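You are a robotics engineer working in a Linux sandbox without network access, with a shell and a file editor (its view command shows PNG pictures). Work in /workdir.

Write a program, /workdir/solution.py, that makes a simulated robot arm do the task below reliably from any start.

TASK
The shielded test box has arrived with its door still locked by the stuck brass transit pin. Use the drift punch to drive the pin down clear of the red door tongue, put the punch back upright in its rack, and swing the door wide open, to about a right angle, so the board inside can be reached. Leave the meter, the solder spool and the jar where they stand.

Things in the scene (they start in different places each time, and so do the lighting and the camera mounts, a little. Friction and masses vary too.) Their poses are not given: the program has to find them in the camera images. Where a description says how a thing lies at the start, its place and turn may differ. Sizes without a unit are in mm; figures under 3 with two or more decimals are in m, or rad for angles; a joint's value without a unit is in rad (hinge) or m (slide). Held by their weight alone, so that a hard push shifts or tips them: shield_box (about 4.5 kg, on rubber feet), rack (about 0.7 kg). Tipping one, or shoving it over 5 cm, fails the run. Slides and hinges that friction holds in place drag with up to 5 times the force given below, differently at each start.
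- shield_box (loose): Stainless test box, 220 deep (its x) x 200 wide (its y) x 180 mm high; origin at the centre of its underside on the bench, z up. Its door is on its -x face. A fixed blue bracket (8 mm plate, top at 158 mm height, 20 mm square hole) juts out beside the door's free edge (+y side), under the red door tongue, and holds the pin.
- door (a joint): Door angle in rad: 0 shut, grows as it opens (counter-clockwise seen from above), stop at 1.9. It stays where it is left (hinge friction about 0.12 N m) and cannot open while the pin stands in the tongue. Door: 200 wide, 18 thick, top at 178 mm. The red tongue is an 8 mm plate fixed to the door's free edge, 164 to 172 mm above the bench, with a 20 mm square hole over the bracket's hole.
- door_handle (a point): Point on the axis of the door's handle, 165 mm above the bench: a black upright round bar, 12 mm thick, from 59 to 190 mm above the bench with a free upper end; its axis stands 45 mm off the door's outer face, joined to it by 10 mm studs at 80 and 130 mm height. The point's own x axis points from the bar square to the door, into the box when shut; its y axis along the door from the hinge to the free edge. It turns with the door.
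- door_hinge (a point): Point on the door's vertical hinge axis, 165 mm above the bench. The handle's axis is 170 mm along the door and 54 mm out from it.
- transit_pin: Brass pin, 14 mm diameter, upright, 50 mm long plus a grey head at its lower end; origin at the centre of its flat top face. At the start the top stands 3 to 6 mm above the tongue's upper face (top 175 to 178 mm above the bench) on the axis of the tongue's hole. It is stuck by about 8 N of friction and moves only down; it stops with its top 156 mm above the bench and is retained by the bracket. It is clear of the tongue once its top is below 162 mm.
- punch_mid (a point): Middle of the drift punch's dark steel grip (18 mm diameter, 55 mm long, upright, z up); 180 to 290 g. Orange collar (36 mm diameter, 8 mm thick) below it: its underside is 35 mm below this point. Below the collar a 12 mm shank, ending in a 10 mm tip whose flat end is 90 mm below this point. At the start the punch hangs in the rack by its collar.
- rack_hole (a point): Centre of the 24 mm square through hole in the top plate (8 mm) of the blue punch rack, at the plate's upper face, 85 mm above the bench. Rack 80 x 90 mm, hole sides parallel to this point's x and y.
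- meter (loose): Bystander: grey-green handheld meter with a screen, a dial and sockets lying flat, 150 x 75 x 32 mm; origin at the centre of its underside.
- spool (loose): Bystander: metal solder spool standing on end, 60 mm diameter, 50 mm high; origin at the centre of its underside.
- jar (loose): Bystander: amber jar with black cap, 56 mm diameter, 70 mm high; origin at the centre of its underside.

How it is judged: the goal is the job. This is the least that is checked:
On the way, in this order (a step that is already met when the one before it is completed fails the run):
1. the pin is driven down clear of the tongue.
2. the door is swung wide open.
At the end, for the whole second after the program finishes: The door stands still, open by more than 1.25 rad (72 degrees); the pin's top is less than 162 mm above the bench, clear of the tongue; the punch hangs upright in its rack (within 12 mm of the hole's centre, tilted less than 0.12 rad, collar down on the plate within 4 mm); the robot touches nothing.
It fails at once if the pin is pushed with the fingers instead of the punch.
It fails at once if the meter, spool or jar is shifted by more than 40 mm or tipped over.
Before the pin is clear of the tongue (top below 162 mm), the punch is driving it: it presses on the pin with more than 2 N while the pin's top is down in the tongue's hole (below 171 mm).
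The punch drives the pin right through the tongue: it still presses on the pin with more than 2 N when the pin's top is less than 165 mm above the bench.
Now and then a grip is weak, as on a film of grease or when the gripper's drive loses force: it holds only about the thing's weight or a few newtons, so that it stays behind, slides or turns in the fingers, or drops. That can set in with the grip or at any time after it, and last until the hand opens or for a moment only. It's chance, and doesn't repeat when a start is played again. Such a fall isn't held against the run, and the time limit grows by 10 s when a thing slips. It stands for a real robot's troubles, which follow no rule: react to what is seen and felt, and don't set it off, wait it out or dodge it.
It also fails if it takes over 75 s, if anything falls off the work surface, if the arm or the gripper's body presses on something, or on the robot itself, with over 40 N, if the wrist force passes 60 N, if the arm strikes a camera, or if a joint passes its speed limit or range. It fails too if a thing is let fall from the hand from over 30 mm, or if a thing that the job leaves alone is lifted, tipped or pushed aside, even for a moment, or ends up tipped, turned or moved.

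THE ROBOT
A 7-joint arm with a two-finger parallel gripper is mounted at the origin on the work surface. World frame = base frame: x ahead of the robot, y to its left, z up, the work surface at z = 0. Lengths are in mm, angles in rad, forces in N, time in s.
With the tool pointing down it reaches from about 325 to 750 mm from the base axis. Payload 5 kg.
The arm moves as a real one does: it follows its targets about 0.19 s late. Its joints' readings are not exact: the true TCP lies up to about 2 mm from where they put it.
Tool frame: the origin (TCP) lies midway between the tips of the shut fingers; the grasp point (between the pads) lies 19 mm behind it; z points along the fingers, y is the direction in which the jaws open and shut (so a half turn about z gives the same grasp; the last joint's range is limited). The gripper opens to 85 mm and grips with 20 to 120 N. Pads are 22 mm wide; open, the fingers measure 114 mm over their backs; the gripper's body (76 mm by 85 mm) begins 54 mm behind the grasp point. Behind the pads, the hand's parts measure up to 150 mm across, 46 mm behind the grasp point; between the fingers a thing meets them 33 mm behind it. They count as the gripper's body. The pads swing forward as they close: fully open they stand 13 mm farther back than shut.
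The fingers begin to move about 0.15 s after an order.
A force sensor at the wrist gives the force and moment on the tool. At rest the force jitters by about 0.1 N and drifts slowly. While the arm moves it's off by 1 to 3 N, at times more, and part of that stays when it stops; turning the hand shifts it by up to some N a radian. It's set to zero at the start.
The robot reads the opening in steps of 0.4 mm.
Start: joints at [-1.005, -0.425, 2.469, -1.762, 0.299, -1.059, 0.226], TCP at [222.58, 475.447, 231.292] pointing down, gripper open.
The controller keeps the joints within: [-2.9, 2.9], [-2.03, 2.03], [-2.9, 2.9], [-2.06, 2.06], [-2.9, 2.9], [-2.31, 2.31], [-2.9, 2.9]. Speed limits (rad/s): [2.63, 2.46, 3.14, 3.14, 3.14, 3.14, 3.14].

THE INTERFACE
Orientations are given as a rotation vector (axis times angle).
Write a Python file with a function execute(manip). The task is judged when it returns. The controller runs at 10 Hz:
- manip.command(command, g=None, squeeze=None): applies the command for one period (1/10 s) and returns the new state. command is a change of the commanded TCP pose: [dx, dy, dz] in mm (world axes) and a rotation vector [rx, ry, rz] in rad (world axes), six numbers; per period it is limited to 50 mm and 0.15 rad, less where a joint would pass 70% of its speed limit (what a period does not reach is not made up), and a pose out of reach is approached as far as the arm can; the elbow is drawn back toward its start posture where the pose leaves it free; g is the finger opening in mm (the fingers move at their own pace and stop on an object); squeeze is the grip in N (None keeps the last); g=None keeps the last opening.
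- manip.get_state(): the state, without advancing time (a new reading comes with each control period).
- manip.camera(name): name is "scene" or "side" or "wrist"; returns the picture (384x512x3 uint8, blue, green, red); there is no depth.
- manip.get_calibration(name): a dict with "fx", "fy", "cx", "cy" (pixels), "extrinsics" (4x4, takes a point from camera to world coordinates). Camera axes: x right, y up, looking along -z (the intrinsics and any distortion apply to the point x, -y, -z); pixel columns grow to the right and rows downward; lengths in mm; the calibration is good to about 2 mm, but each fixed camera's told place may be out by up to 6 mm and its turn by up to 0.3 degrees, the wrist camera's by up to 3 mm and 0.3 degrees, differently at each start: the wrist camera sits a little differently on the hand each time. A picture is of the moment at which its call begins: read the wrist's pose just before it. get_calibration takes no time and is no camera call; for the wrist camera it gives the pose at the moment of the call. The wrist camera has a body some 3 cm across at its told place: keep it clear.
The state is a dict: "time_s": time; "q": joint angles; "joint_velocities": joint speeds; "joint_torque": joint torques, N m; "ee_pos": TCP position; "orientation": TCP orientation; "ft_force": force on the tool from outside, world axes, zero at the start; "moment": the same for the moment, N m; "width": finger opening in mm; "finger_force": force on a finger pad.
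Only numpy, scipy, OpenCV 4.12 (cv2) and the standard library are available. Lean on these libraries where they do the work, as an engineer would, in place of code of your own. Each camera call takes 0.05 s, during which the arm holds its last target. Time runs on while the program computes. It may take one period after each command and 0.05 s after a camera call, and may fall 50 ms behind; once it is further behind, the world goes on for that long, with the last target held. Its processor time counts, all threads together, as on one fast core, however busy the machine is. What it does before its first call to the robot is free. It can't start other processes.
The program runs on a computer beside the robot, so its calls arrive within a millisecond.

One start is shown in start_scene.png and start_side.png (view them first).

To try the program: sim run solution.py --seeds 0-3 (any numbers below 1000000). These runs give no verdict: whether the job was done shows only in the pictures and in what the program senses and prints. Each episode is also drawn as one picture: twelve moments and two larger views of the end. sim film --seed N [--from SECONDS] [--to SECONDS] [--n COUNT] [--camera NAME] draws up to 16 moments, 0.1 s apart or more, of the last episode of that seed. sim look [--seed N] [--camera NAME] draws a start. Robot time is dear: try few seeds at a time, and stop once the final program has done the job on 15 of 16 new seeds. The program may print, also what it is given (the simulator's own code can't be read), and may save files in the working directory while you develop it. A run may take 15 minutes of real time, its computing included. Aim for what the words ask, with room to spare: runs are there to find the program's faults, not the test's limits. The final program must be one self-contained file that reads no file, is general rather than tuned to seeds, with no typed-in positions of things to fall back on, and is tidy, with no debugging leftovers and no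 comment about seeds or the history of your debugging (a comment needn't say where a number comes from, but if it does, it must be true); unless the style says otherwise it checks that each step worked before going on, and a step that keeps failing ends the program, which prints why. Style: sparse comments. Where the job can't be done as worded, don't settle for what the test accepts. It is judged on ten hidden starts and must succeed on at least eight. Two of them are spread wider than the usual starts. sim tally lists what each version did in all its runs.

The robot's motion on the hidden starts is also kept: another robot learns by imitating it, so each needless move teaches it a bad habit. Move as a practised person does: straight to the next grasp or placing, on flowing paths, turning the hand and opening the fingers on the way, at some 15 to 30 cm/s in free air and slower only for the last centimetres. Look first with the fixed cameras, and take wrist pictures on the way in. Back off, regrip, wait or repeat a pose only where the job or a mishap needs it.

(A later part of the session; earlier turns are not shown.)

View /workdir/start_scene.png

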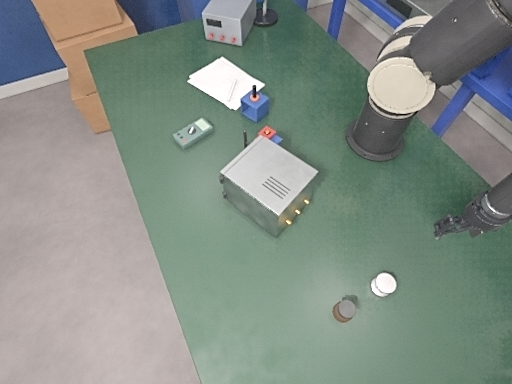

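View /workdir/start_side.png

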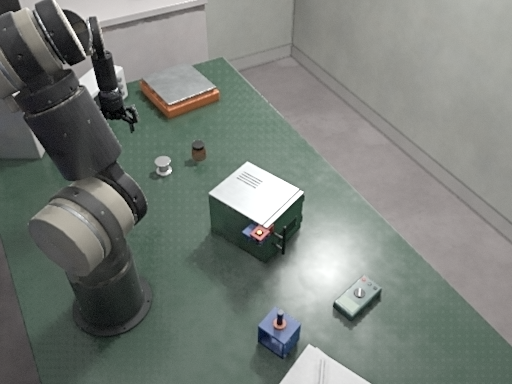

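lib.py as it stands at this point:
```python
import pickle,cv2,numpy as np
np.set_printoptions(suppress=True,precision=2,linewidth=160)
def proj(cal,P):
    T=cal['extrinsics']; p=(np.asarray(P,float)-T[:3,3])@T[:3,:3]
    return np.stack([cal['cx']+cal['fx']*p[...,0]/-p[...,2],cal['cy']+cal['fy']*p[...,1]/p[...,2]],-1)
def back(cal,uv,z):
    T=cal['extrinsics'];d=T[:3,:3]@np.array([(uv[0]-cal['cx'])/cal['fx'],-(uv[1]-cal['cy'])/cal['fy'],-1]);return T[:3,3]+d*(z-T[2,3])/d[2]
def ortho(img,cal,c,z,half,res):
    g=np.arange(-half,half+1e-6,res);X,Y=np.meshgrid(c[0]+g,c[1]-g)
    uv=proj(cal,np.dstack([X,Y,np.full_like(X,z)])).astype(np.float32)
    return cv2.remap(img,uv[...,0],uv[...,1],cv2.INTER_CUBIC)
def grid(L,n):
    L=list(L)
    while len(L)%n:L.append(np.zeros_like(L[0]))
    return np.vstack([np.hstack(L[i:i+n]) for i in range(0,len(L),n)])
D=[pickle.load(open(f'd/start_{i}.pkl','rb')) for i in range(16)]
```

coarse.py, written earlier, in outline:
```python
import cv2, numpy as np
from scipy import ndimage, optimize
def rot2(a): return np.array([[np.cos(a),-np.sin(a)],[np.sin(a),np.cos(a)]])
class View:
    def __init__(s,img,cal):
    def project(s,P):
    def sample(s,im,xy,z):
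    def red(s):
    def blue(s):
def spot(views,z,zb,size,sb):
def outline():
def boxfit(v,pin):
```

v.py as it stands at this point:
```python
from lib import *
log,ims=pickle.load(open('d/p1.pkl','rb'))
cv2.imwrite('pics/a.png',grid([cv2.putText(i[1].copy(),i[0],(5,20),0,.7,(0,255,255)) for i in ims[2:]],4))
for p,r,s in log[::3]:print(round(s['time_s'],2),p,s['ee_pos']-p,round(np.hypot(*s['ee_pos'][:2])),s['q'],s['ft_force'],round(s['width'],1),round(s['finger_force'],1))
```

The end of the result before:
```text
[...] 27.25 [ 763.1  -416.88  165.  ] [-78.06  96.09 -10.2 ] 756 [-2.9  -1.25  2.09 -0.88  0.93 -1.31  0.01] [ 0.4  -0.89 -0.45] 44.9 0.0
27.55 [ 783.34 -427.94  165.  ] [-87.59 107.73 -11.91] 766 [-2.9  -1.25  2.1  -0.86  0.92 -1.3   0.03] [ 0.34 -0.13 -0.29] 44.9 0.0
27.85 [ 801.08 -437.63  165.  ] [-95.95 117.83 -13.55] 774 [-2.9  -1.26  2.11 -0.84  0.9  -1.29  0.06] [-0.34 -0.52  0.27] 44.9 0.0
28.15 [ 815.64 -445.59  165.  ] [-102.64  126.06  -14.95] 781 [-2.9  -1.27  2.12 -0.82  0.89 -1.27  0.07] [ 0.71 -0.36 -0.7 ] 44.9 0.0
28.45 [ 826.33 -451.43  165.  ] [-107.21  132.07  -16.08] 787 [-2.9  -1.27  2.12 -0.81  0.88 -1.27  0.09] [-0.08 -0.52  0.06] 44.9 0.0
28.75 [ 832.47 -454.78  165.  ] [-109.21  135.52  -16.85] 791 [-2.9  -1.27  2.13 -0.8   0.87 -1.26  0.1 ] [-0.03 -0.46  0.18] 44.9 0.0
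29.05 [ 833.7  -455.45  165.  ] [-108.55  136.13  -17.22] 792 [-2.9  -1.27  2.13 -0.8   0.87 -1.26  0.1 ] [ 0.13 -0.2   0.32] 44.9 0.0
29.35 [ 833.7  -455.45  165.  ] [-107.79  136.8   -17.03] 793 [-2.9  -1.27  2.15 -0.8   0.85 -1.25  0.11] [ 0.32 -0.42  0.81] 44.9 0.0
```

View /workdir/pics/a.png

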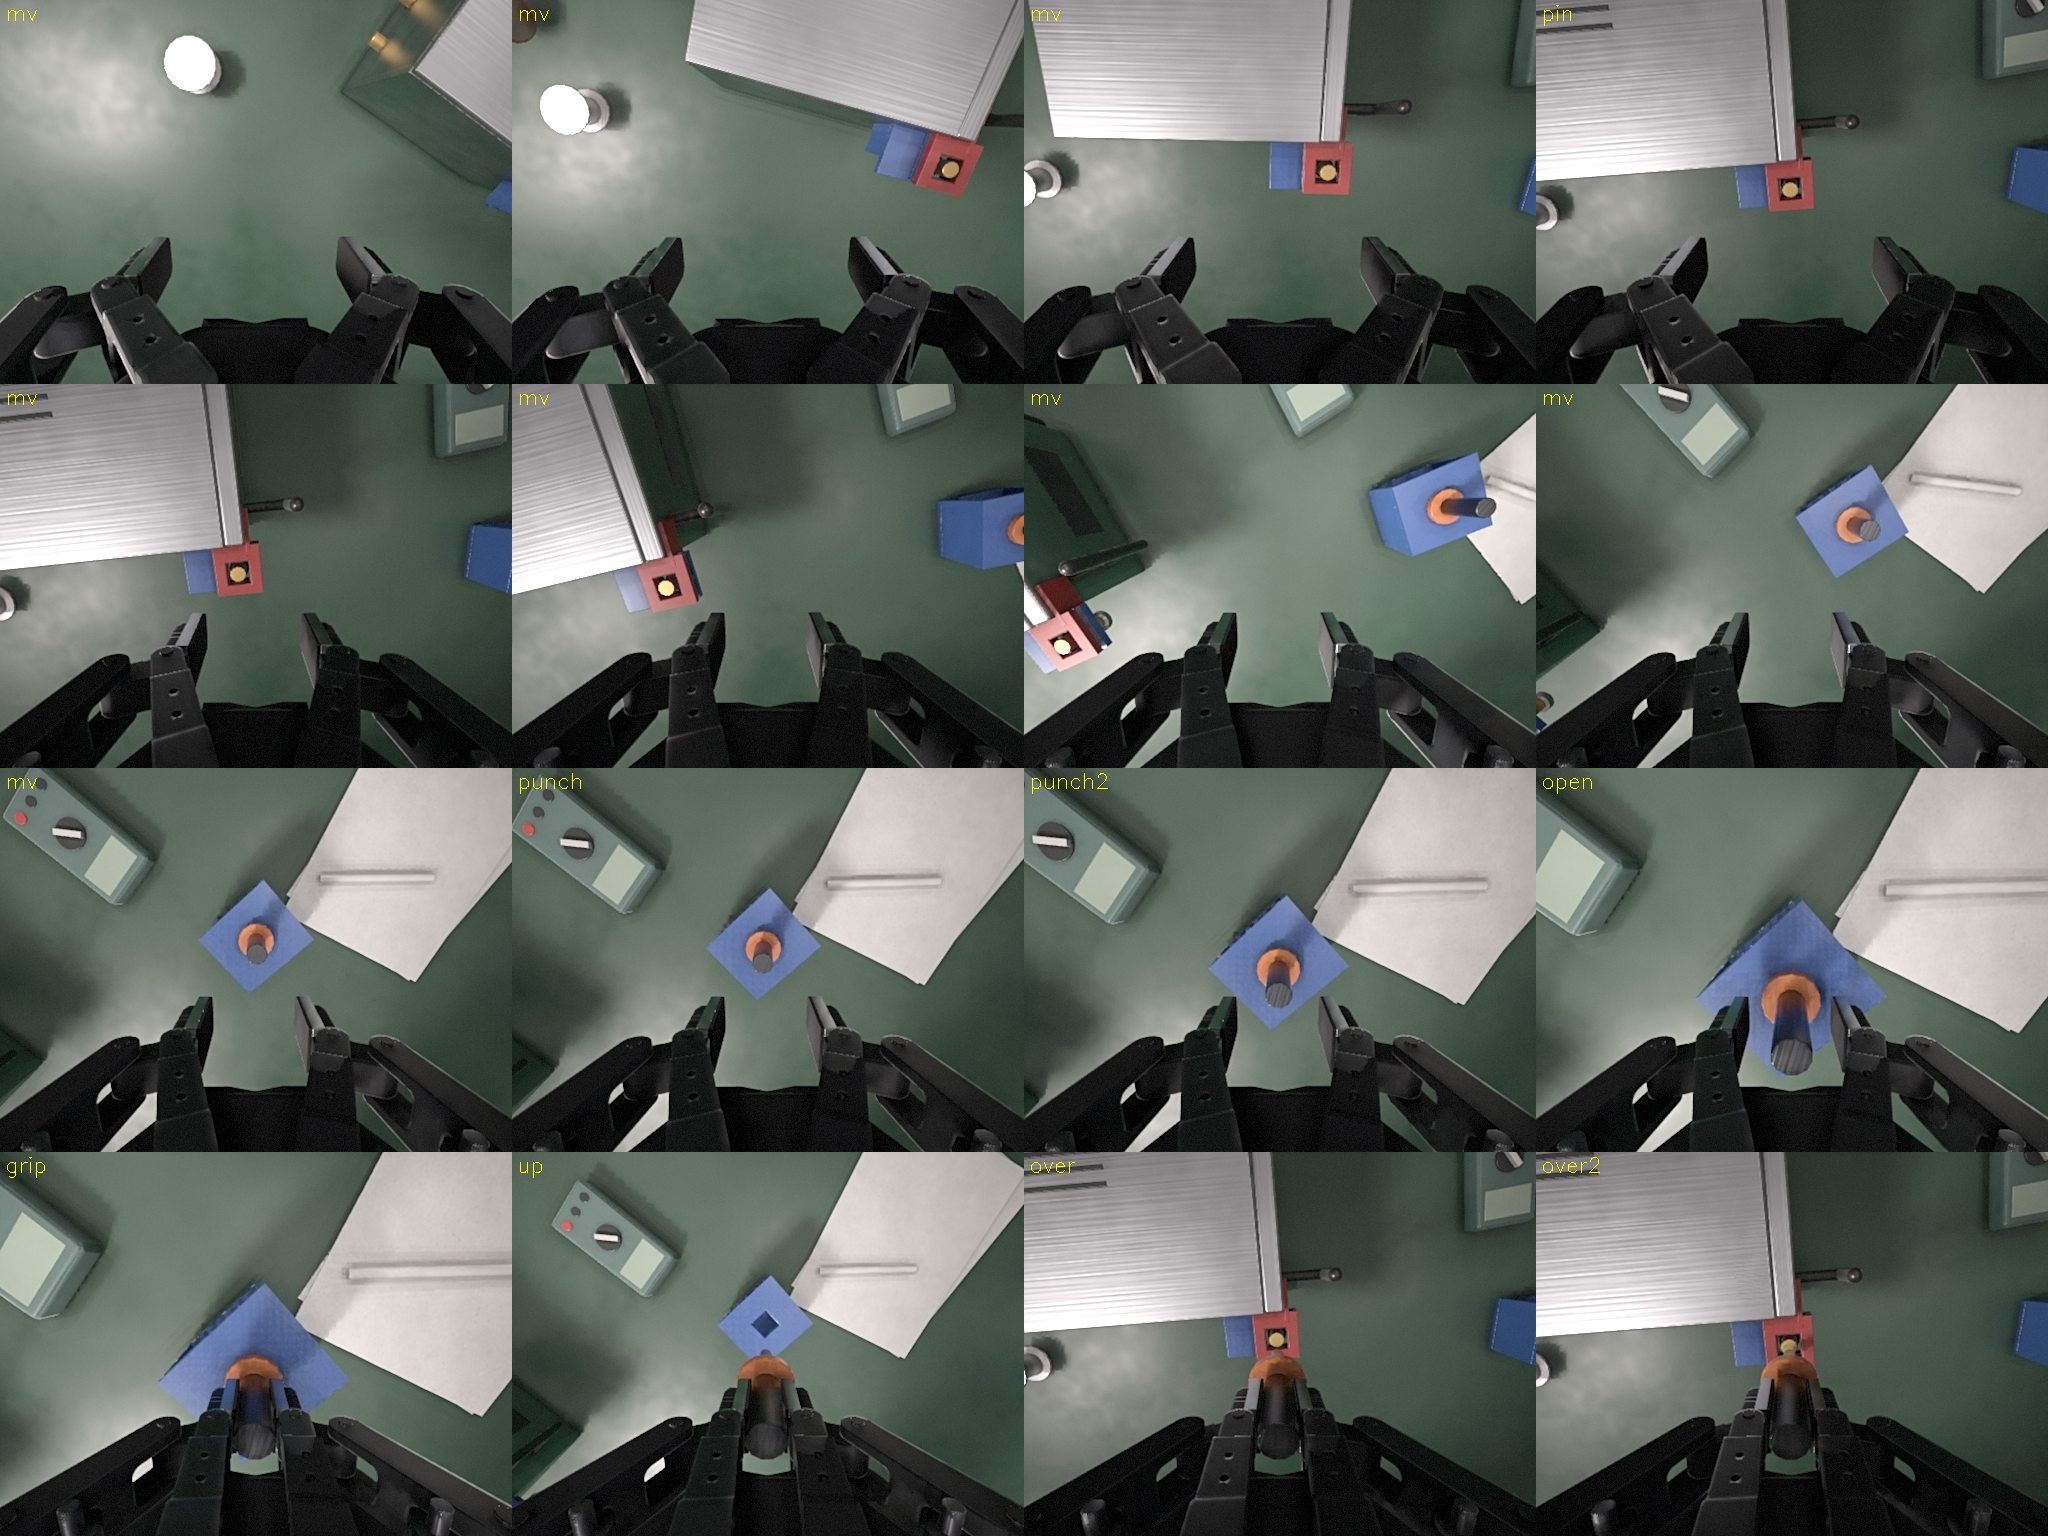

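```bash
cd /workdir; cat > k.py <<'E'
from lib import *
from scipy.spatial.transform import Rotation as Ro
import itertools
log,ims=pickle.load(open('d/p1.pkl','rb'))
Q=np.array([s['q'] for _,_,s in log]);P=np.array([s['ee_pos'] for _,_,s in log]);O=Ro.from_rotvec([s['orientation'] for _,_,s in log])
res=[]
for sg in itertools.product((1,-1),repeat=7):
  for ax in itertools.product((0,1),repeat=3):
    A=np.eye(3)[[2,ax[0],2,ax[1],2,ax[2],2]]*np.array(sg)[:,None]
    R=Ro.identity(len(Q[::10]))
    for j in range(7):R=R*Ro.from_rotvec(Q[::10,j,None]*A[j])
    E=R.inv()*O[::10];res.append(((E*E[0].inv()).magnitude().max(),A,E[0].as_rotvec()))
res.sort(key=lambda r:r[0])
for e,A,E in res[:3]:
    print(e,A.tolist(),E)
    R=Ro.identity(len(Q));M=[R.as_matrix()]
    for j in range(7):R=R*Ro.from_rotvec(Q[:,j,None]*A[j]);M.append(R.as_matrix())
    X=np.stack([M[k][:,:,2] for k in(0,2,4,6)],-1).reshape(-1,4)
    l=np.linalg.lstsq(X,P.ravel())[0];print(l,abs(X@l-P.ravel()).max())
    X=np.concatenate(M,2).reshape(-1,24);l=np.linalg.lstsq(X,P.ravel(),rcond=1e-6)[0];print(l.reshape(8,3),abs(X@l-P.ravel()).max())
for t,im,c,s in ims[::3]:
    R=Ro.from_rotvec(s['orientation']).as_matrix();print(R.T@(c['extrinsics'][:3,3]-s['ee_pos']),Ro.from_matrix(R.T@c['extrinsics'][:3,:3]).as_rotvec())
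for p,r,s in log[80:95]+log[130:140]:print(round(s['time_s'],2),s['ee_pos'],s['ft_force'],s['moment'],round(s['width'],1),round(s['finger_force'],1))
E
python k.py
```

View /workdir/pics/film_17_0.png

```text
1.311886927034846e-15 [[0.0, 0.0, 1.0], [0.0, 1.0, 0.0], [0.0, 0.0, 1.0], [-0.0, -1.0, -0.0], [0.0, 0.0, 1.0], [-0.0, -1.0, -0.0], [0.0, 0.0, 1.0]] [ 0.    0.   -3.14]
[1189.87  173.6   535.92  906.9 ] 162.57772635070899
[[  0.    -0.   181.33]
 [  0.    55.25 181.33]
 [ -0.    55.25 210.59]
 [ -0.   -47.84 210.59]
 [ -0.   -47.84 170.12]
 [  0.   -34.6  170.12]
 [ -0.   -34.6  186.46]
 [  0.    -0.   186.46]] 6.821210263296962e-13
0.2538090049453263 [[0.0, 0.0, 1.0], [-1.0, -0.0, -0.0], [0.0, 0.0, 1.0], [1.0, 0.0, 0.0], [0.0, 0.0, 1.0], [1.0, 0.0, 0.0], [0.0, 0.0, 1.0]] [ 0. -0.  0.]
[3518.27 -717.22  240.81 2743.33] 469.5482933342889
[[ -13.39  -25.97  203.78]
 [ -98.26  -71.02  203.78]
 [ -98.26  119.98   89.96]
 [-138.49  169.82   89.96]
 [-138.49  130.73  132.43]
 [  61.72 -418.81  132.43]
 [  61.72  582.64  190.45]
 [ 573.32   65.22  190.45]] 48.111368794497054
0.2538090049453271 [[0.0, 0.0, 1.0], [1.0, 0.0, 0.0], [0.0, 0.0, 1.0], [-1.0, -0.0, -0.0], [0.0, 0.0, 1.0], [-1.0, -0.0, -0.0], [0.0, 0.0, 1.0]] [-0. -0.  0.]
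[-3233.43   758.15  -249.92 -2839.49] 474.63170318365144
[[   6.59  -27.8   153.3 ]
 [ -81.59 -256.02  153.3 ]
 [ -81.59  254.2    24.69]
 [-139.53   61.56   24.69]
 [-139.53  393.24  171.69]
 [  26.24 -370.59  171.69]
 [  26.24  148.03  -28.66]
 [ 465.24 -317.4   -28.66]] 36.199749536281246
[  66.49    0.05 -141.76] [2.08 2.08 0.28]
[  66.49    0.05 -141.76] [2.08 2.08 0.28]
[  66.49    0.05 -141.76] [2.08 2.08 0.28]
[  66.49    0.05 -141.76] [2.08 2.08 0.28]
[  66.49    0.06 -141.76] [2.08 2.08 0.28]
[  66.49    0.05 -141.76] [2.08 2.08 0.28]
8.9 [ 447.4  -367.8   102.37] [ 0.18 -0.71 -0.09] [-0.02 -0.   -0.  ] 44.9 0.0
9.05 [ 447.43 -367.81  102.29] [ 0.02 -0.92 -0.03] [-0.03 -0.   -0.01] 44.9 0.0
9.15 [ 447.13 -367.88  101.87] [ 0.34 -0.75 -0.09] [-0.02 -0.01 -0.01] 39.2 0.0
9.25 [ 446.77 -367.96  101.43] [ 0.2  -0.73  0.17] [-0.03 -0.01 -0.  ] 24.2 0.0
9.35 [ 446.52 -368.07  101.5 ] [ 2.96  2.36 14.11] [ 0.5  -0.45 -0.  ] 16.0 97.1
9.45 [ 446.47 -368.15  101.55] [1.17 1.43 7.62] [ 0.33 -0.14 -0.  ] 16.0 97.3
9.55 [ 446.47 -368.15  101.55] [1.15 1.46 7.77] [ 0.34 -0.14 -0.01] 16.0 97.3
9.65 [ 446.47 -368.15  101.55] [1.11 1.28 7.87] [ 0.33 -0.14 -0.  ] 16.0 97.3
9.75 [ 446.47 -368.15  101.55] [1.01 1.28 7.72] [ 0.34 -0.15 -0.01] 16.0 97.3
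9.9 [ 446.47 -368.15  101.55] [1.2  1.32 7.53] [ 0.29 -0.16 -0.  ] 16.0 97.3
10.0 [ 446.13 -367.88  101.77] [ 0.68 -0.36 -3.26] [-0.02 -0.04 -0.  ] 16.0 97.5
10.1 [ 444.52 -368.01  104.46] [ 0.46 -0.56 -3.36] [-0.01  0.01 -0.01] 15.7 97.5
10.2 [ 444.63 -368.46  111.63] [-0.16 -0.22 -3.94] [-0.04  0.01 -0.01] 15.7 97.5
10.3 [ 445.67 -368.27  122.58] [ 0.45 -1.13 -2.76] [-0.02 -0.01 -0.01] 15.7 97.5
10.4 [ 446.67 -367.84  136.18] [-0.15 -0.08 -2.81] [-0.01 -0.01 -0.01] 15.7 97.5
14.05 [460.13  10.91 280.34] [ 0.02  0.02 -2.79] [-0.01 -0.    0.  ] 15.7 97.5
14.15 [460.22  10.94 280.45] [ 0.07  0.02 -2.78] [-0.01 -0.01 -0.  ] 15.7 97.5
14.25 [460.12  11.33 280.41] [ 0.15 -0.31 -2.64] [-0.01  0.    0.  ] 15.7 97.5
14.4 [460.08  12.08 280.29] [ 0.41 -0.56 -2.83] [-0.01  0.   -0.  ] 17.1 33.8
14.5 [460.19  12.25 279.48] [ 0.4  -0.16 -2.24] [-0.02 -0.01 -0.  ] 17.1 32.3
14.6 [460.21  12.85 276.78] [ 0.33  0.03 -2.44] [-0.01 -0.01 -0.  ] 17.1 32.2
14.7 [460.11  12.83 272.23] [ 0.42 -0.33 -2.87] [-0.02 -0.   -0.  ] 17.1 32.2
14.8 [459.99  12.75 266.67] [ 0.27 -0.32 -2.38] [-0.01 -0.01 -0.01] 17.1 32.2
14.9 [459.89  12.2  261.41] [-0.09 -0.67 -3.23] [-0.01 -0.01 -0.01] 17.1 32.2
15.0 [459.82  11.72 257.69] [-0.01 -0.49 -3.22] [-0.01 -0.   -0.01] 17.1 32.2
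```

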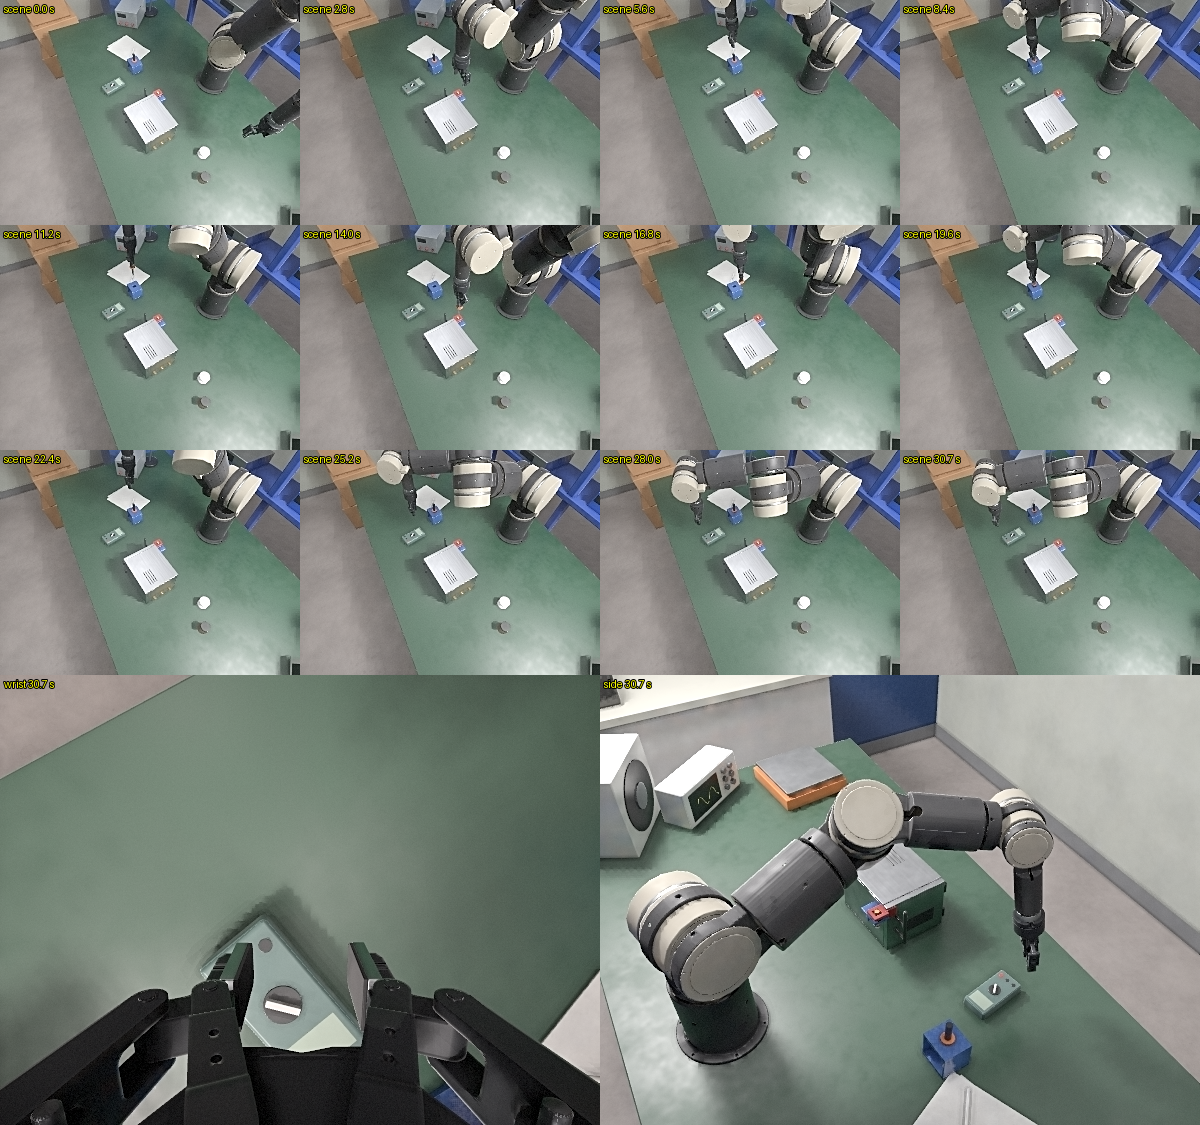

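```bash
cd /workdir; cat > kin.py <<'E'
from lib import *
from scipy.spatial.transform import Rotation as Ro
from scipy.optimize import least_squares
A=np.array([[0,0,1],[0,1,0],[0,0,1],[0,-1,0],[0,0,1],[0,-1,0],[0,0,1.]])
OFF=np.array([[0,0,362.66],[0,110.5,0],[0,0,421.18],[0,-95.68,0],[0,0,340.24],[0,-69.2,0],[0,0,372.92]])
Q0=np.array([-1.005,-0.425,2.469,-1.762,0.299,-1.059,0.226]);LIM=np.array([2.9,2.03,2.9,2.06,2.9,2.31,2.9])
def fk(q):
    R=np.eye(3);p=np.zeros(3);ax=[];ps=[]
    for j in range(7):
        ax.append(R@A[j]);ps.append(p);R=R@cv2.Rodrigues(A[j]*q[j])[0];p=p+R@OFF[j]
    ax=np.array(ax);J=np.vstack([np.cross(ax,p-np.array(ps)).T/1000,ax.T])
    return p,R@np.diag([-1,-1,1]),J
def down(y,t=0): return (Ro.from_euler('z',y)*Ro.from_euler('y',-t)*Ro.from_euler('x',np.pi)).as_matrix()
def err(q,p,R):
    a,b,J=fk(q);return np.r_[(p-a)/1000,Ro.from_matrix(R@b.T).as_rotvec()],J
def ik(q,p,R):
    r=least_squares(lambda q:err(q,p,R)[0],np.clip(q,-LIM+1e-4,LIM-1e-4),lambda q:-err(q,p,R)[1],bounds=(-LIM,LIM),max_nfev=100);return r.x,np.linalg.norm(r.fun)*1000
E
cat > k.py <<'E'
from kin import *
print(fk(Q0)[0])
q=np.array([-2.8,-1.03,2.18,-1.61,0.95,-1.03,-0.31])
for z in(100,180,260):
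  print('z',z,'x=300..900')
  for y in range(100,-501,-50):
    print(y,*['%5.0f'%ik(q+[max(0,np.arctan2(y,x)+.6),0,0,0,0,0,0],np.array([x,y,z]),down(np.arctan2(y,x)))[1] for x in range(300,901,50)],sep='\t')
log,ims=pickle.load(open('d/p1.pkl','rb'))
np.set_printoptions(precision=3)
for p,r,s in log[5:20]+log[225:245]+log[-1:]:print(round(s['time_s'],2),s['ee_pos'],s['q'],(Ro.from_rotvec(s['orientation'])*Ro.from_rotvec(r).inv()).as_rotvec())
E
python k.py
```

```text
[222.51 475.56 231.39]
z 100 x=300..900
100	   71	   29	    0	    0	   21	    6	    2	    0	    0	    0	    4	   50	   97
50	   81	   38	   45	    0	   18	    6	    3	    0	    0	    0	    0	   46	   93
0	   85	   41	    0	    0	   21	    6	    3	    0	    0	    0	    0	   45	   92
-50	   81	   38	    0	    1	    0	    5	    1	    0	    0	   30	    0	   46	   93
-100	   71	   29	    0	    0	   19	    4	    0	    2	   11	   27	    6	   51	   97
-150	   54	   14	   22	    0	   13	    1	    1	    1	    9	    0	   23	   66	  109
-200	   35	    0	    0	    1	    8	    0	    3	    6	    0	    4	   44	   85	  127
-250	   18	   23	    0	   13	    4	    2	    6	    0	    0	   32	   69	  108	  148
-300	   24	    3	   16	    4	    1	    7	    0	    0	   30	   62	   97	  134	  172
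-350	    8	    1	    2	    6	    0	    0	   15	   38	   65	   95	  128	  163	  199
-400	   31	   24	   26	   26	   33	   41	   58	   79	  103	  131	  161	  194	  229
-450	   75	   70	   67	   69	   75	   86	  101	  120	  143	  168	  197	  227	  260
-500	  120	  115	  113	  115	  121	  131	  145	  162	  183	  207	  233	  262	  293
z 180 x=300..900
100	   35	    0	   26	    0	    0	    0	    0	    0	    0	    0	   18	   64	  109
50	   45	    5	    0	    0	   19	    0	    0	    0	    0	    0	   14	   60	  105
0	   48	    8	   38	    2	   18	    0	    0	    0	    0	    0	   12	   58	  104
-50	   45	    5	   36	    2	   18	    0	    0	    0	    8	    0	   14	   60	  105
-100	   35	   26	    0	    0	   16	    0	    0	    6	   12	    0	   19	   64	  109
-150	   20	    0	    0	   29	   11	    0	    2	    6	    0	    0	   35	   77	  120
-200	    4	   36	    0	   19	    6	    1	    3	    9	    3	   15	   55	   96	  137
-250	   41	    0	    0	   13	    0	    4	    4	    0	    5	   41	   79	  118	  158
-300	    0	    9	   16	    5	    0	   12	    0	    6	   37	   71	  106	  143	  181
-350	   15	    9	    4	    3	    3	    0	   19	   44	   72	  103	  136	  171	  207
-400	    8	    7	   10	   17	   26	   41	   60	   83	  109	  137	  168	  201	  236
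-450	   52	   52	   55	   61	   71	   85	  102	  123	  147	  174	  203	  234	  267
-500	   96	   98	  101	  107	  117	  129	  145	  164	  187	  211	  239	  268	  300
z 260 x=300..900
100	   82	    0	    0	    0	    0	    0	    0	    0	    0	    0	   39	   83	  128
50	    0	    0	    0	    0	    0	    0	    0	    0	    0	    0	   35	   79	  124
0	    0	    0	    0	    0	    0	    0	    0	    0	    0	    0	   33	   78	  123
-50	    0	    0	    0	   31	    0	    0	    0	    0	    0	   14	   35	   79	  124
-100	    0	    0	    0	   27	    0	    0	    0	    0	    0	    0	   39	   83	  128
-150	    0	    1	    0	   21	    2	    0	    0	    0	    0	   11	   53	   95	  137
-200	    0	    0	   29	   13	    0	    0	    0	    0	    0	   32	   72	  112	  154
-250	    1	   25	   20	    4	    0	    0	    0	    0	   20	   57	   94	  133	  173
-300	    4	   27	    8	    0	    0	    0	    0	   19	   51	   85	  120	  157	  196
-350	   17	    8	    3	    8	    0	    4	   27	   54	   84	  115	  149	  184	  221
-400	    7	    0	    1	   16	   27	   45	   67	   91	  119	  148	  180	  214	  249
-450	   38	   38	   47	   57	   71	   88	  108	  130	  156	  184	  213	  245	  278
-500	   77	   84	   92	  103	  115	  131	  149	  171	  194	  220	  248	  279	  310
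0.8 [246.921 429.009 236.282] [-0.96  -0.327  2.381 -1.88   0.261 -1.034  0.295] [0.003 0.    0.091]
0.9 [257.911 408.833 237.394] [-0.937 -0.288  2.337 -1.925  0.237 -1.028  0.328] [-0.001 -0.003  0.108]
1.0 [271.267 384.872 239.956] [-0.897 -0.233  2.269 -1.976  0.201 -1.025  0.368] [-0.003 -0.006  0.119]
1.15 [289.155 350.603 243.975] [-0.786 -0.152  2.072 -2.04   0.168 -1.024  0.382] [0.013 0.006 0.103]
1.25 [292.054 334.281 243.49 ] [-0.745 -0.155  1.954 -2.055  0.211 -1.026  0.317] [0.027 0.028 0.144]
1.35 [305.285 307.635 244.672] [-0.766 -0.224  1.852 -2.059  0.289 -1.034  0.22 ] [0.021 0.025 0.156]
1.45 [325.297 274.017 247.86 ] [-0.831 -0.312  1.779 -2.059  0.361 -1.047  0.128] [0.002 0.006 0.153]
1.6 [351.702 225.54  252.088] [-0.946 -0.391  1.717 -2.059  0.425 -1.067  0.042] [-0.015 -0.009  0.111]
1.7 [363.425 201.997 253.977] [-1.004 -0.399  1.699 -2.058  0.437 -1.075  0.019] [-0.013 -0.007  0.126]
1.8 [376.072 177.611 256.094] [-1.065 -0.388  1.689 -2.054  0.433 -1.081  0.015] [-0.005 -0.003  0.133]
1.9 [390.445 149.827 258.468] [-1.136 -0.369  1.69  -2.047  0.416 -1.086  0.025] [ 0.    -0.001  0.128]
2.05 [409.741 110.787 261.387] [-1.248 -0.341  1.712 -2.03   0.389 -1.092  0.049] [0.006 0.001 0.089]
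2.15 [419.304  91.459 263.02 ] [-1.309 -0.329  1.735 -2.018  0.374 -1.096  0.067] [0.006 0.001 0.092]
2.25 [429.656  72.714 264.837] [-1.378 -0.319  1.77  -2.001  0.357 -1.101  0.09 ] [0.005 0.    0.087]
2.35 [439.459  53.403 266.406] [-1.454 -0.309  1.812 -1.983  0.342 -1.105  0.113] [0.005 0.    0.072]
23.65 [ 551.684 -319.849  185.608] [-2.836 -0.959  2.21  -1.304  0.767 -1.245 -0.122] [-0.    -0.    -0.017]
23.75 [ 557.76  -317.199  178.801] [-2.837 -0.973  2.219 -1.294  0.771 -1.238 -0.122] [-0.    -0.    -0.014]
23.85 [ 562.788 -314.911  173.252] [-2.838 -0.984  2.227 -1.285  0.774 -1.233 -0.122] [-0.   -0.   -0.01]
23.95 [ 566.528 -313.165  169.149] [-2.839 -0.992  2.233 -1.278  0.777 -1.229 -0.122] [-0.    -0.    -0.006]
24.05 [ 568.777 -312.114  166.693] [-2.84  -0.997  2.236 -1.274  0.778 -1.226 -0.122] [-0.    -0.    -0.002]
24.15 [ 570.016 -311.701  165.911] [-2.84  -0.999  2.238 -1.272  0.779 -1.226 -0.122] [ 0.    -0.001 -0.001]
24.25 [ 571.433 -311.918  166.167] [-2.841 -1.     2.238 -1.268  0.779 -1.226 -0.121] [-0.    -0.003 -0.   ]
24.35 [ 572.978 -312.448  166.428] [-2.844 -1.002  2.238 -1.262  0.78  -1.228 -0.12 ] [-0.    -0.004  0.   ]
24.45 [ 574.365 -313.173  166.202] [-2.848 -1.006  2.239 -1.253  0.781 -1.232 -0.118] [ 0.    -0.003  0.   ]
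24.55 [ 576.241 -314.314  165.685] [-2.853 -1.012  2.239 -1.241  0.783 -1.238 -0.116] [ 0.    -0.002  0.   ]
24.65 [ 578.747 -315.427  165.086] [-2.859 -1.02   2.239 -1.226  0.785 -1.245 -0.113] [ 0.001 -0.001  0.   ]
24.75 [ 581.907 -316.858  164.881] [-2.866 -1.03   2.237 -1.208  0.79  -1.253 -0.111] [ 0.001 -0.001  0.001]
24.85 [ 585.599 -319.04   165.324] [-2.874 -1.041  2.23  -1.186  0.799 -1.265 -0.11 ] [ 0.001 -0.002  0.   ]
24.95 [ 589.908 -321.121  165.965] [-2.883 -1.058  2.216 -1.161  0.817 -1.281 -0.112] [ 0.002 -0.003 -0.   ]
25.05 [ 594.946 -322.764  167.231] [-2.891 -1.086  2.18  -1.129  0.858 -1.308 -0.126] [ 0.006 -0.006 -0.001]
25.15 [ 599.245 -325.612  168.478] [-2.897 -1.132  2.108 -1.096  0.932 -1.348 -0.152] [ 0.005 -0.009 -0.004]
25.25 [ 600.275 -331.838  164.583] [-2.899 -1.18   2.048 -1.072  0.98  -1.373 -0.167] [-0.012  0.002 -0.007]
25.35 [ 602.735 -329.777  158.207] [-2.899 -1.203  2.035 -1.059  0.999 -1.381 -0.169] [-0.013  0.01  -0.003]
25.45 [ 608.26  -326.841  160.096] [-2.899 -1.202  2.035 -1.048  1.004 -1.383 -0.164] [-0.01   0.001 -0.   ]
25.55 [ 614.343 -325.417  165.965] [-2.899 -1.194  2.035 -1.038  1.004 -1.383 -0.156] [-0.01  -0.012  0.   ]
29.45 [ 725.902 -319.032  148.532] [-2.899 -1.267  2.146 -0.801  0.854 -1.25   0.107] [-0.144 -0.107  0.001]
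```

```bash
cd /workdir; cat > v.py <<'E'
from lib import *
from coarse import *
log,ims=pickle.load(open('d/p1.pkl','rb'))
def pat(i,c,yaw,z,h,res):
    v=View(ims[i][1],ims[i][2]);g=np.arange(-h,h,res);G=np.stack(np.meshgrid(g,-g),-1)@rot2(yaw).T+c
    o=v.sample(v.img,G,z).astype(np.uint8)
    for k in np.arange(-h,h,10):
        for l in np.arange(-h,h,10): cv2.circle(o,(int((k+h)/res),int((l+h)/res)),1+int(k==0 and l==0),(0,255,0),-1)
    return o
y=np.radians(94.3)
L=[pat(i,[460,12],y,172.,50,.2) for i in(3,4,5,6,7,8,16,17)]+[pat(i,[460,12]+rot2(y)@[-30,-50],y,z,50,.2) for i,z in((4,178.),(5,178.),(6,184.),(7,184.))]
cv2.imwrite('pics/a.png',grid(L,4))
cv2.imwrite('pics/b.png',grid([cv2.resize(ims[i][1][160:320,195:315],None,fx=4,fy=4,interpolation=cv2.INTER_CUBIC) for i in(13,14,15,17)],4))
E
python v.py
```

View /workdir/pics/a.png

View /workdir/pics/b.png

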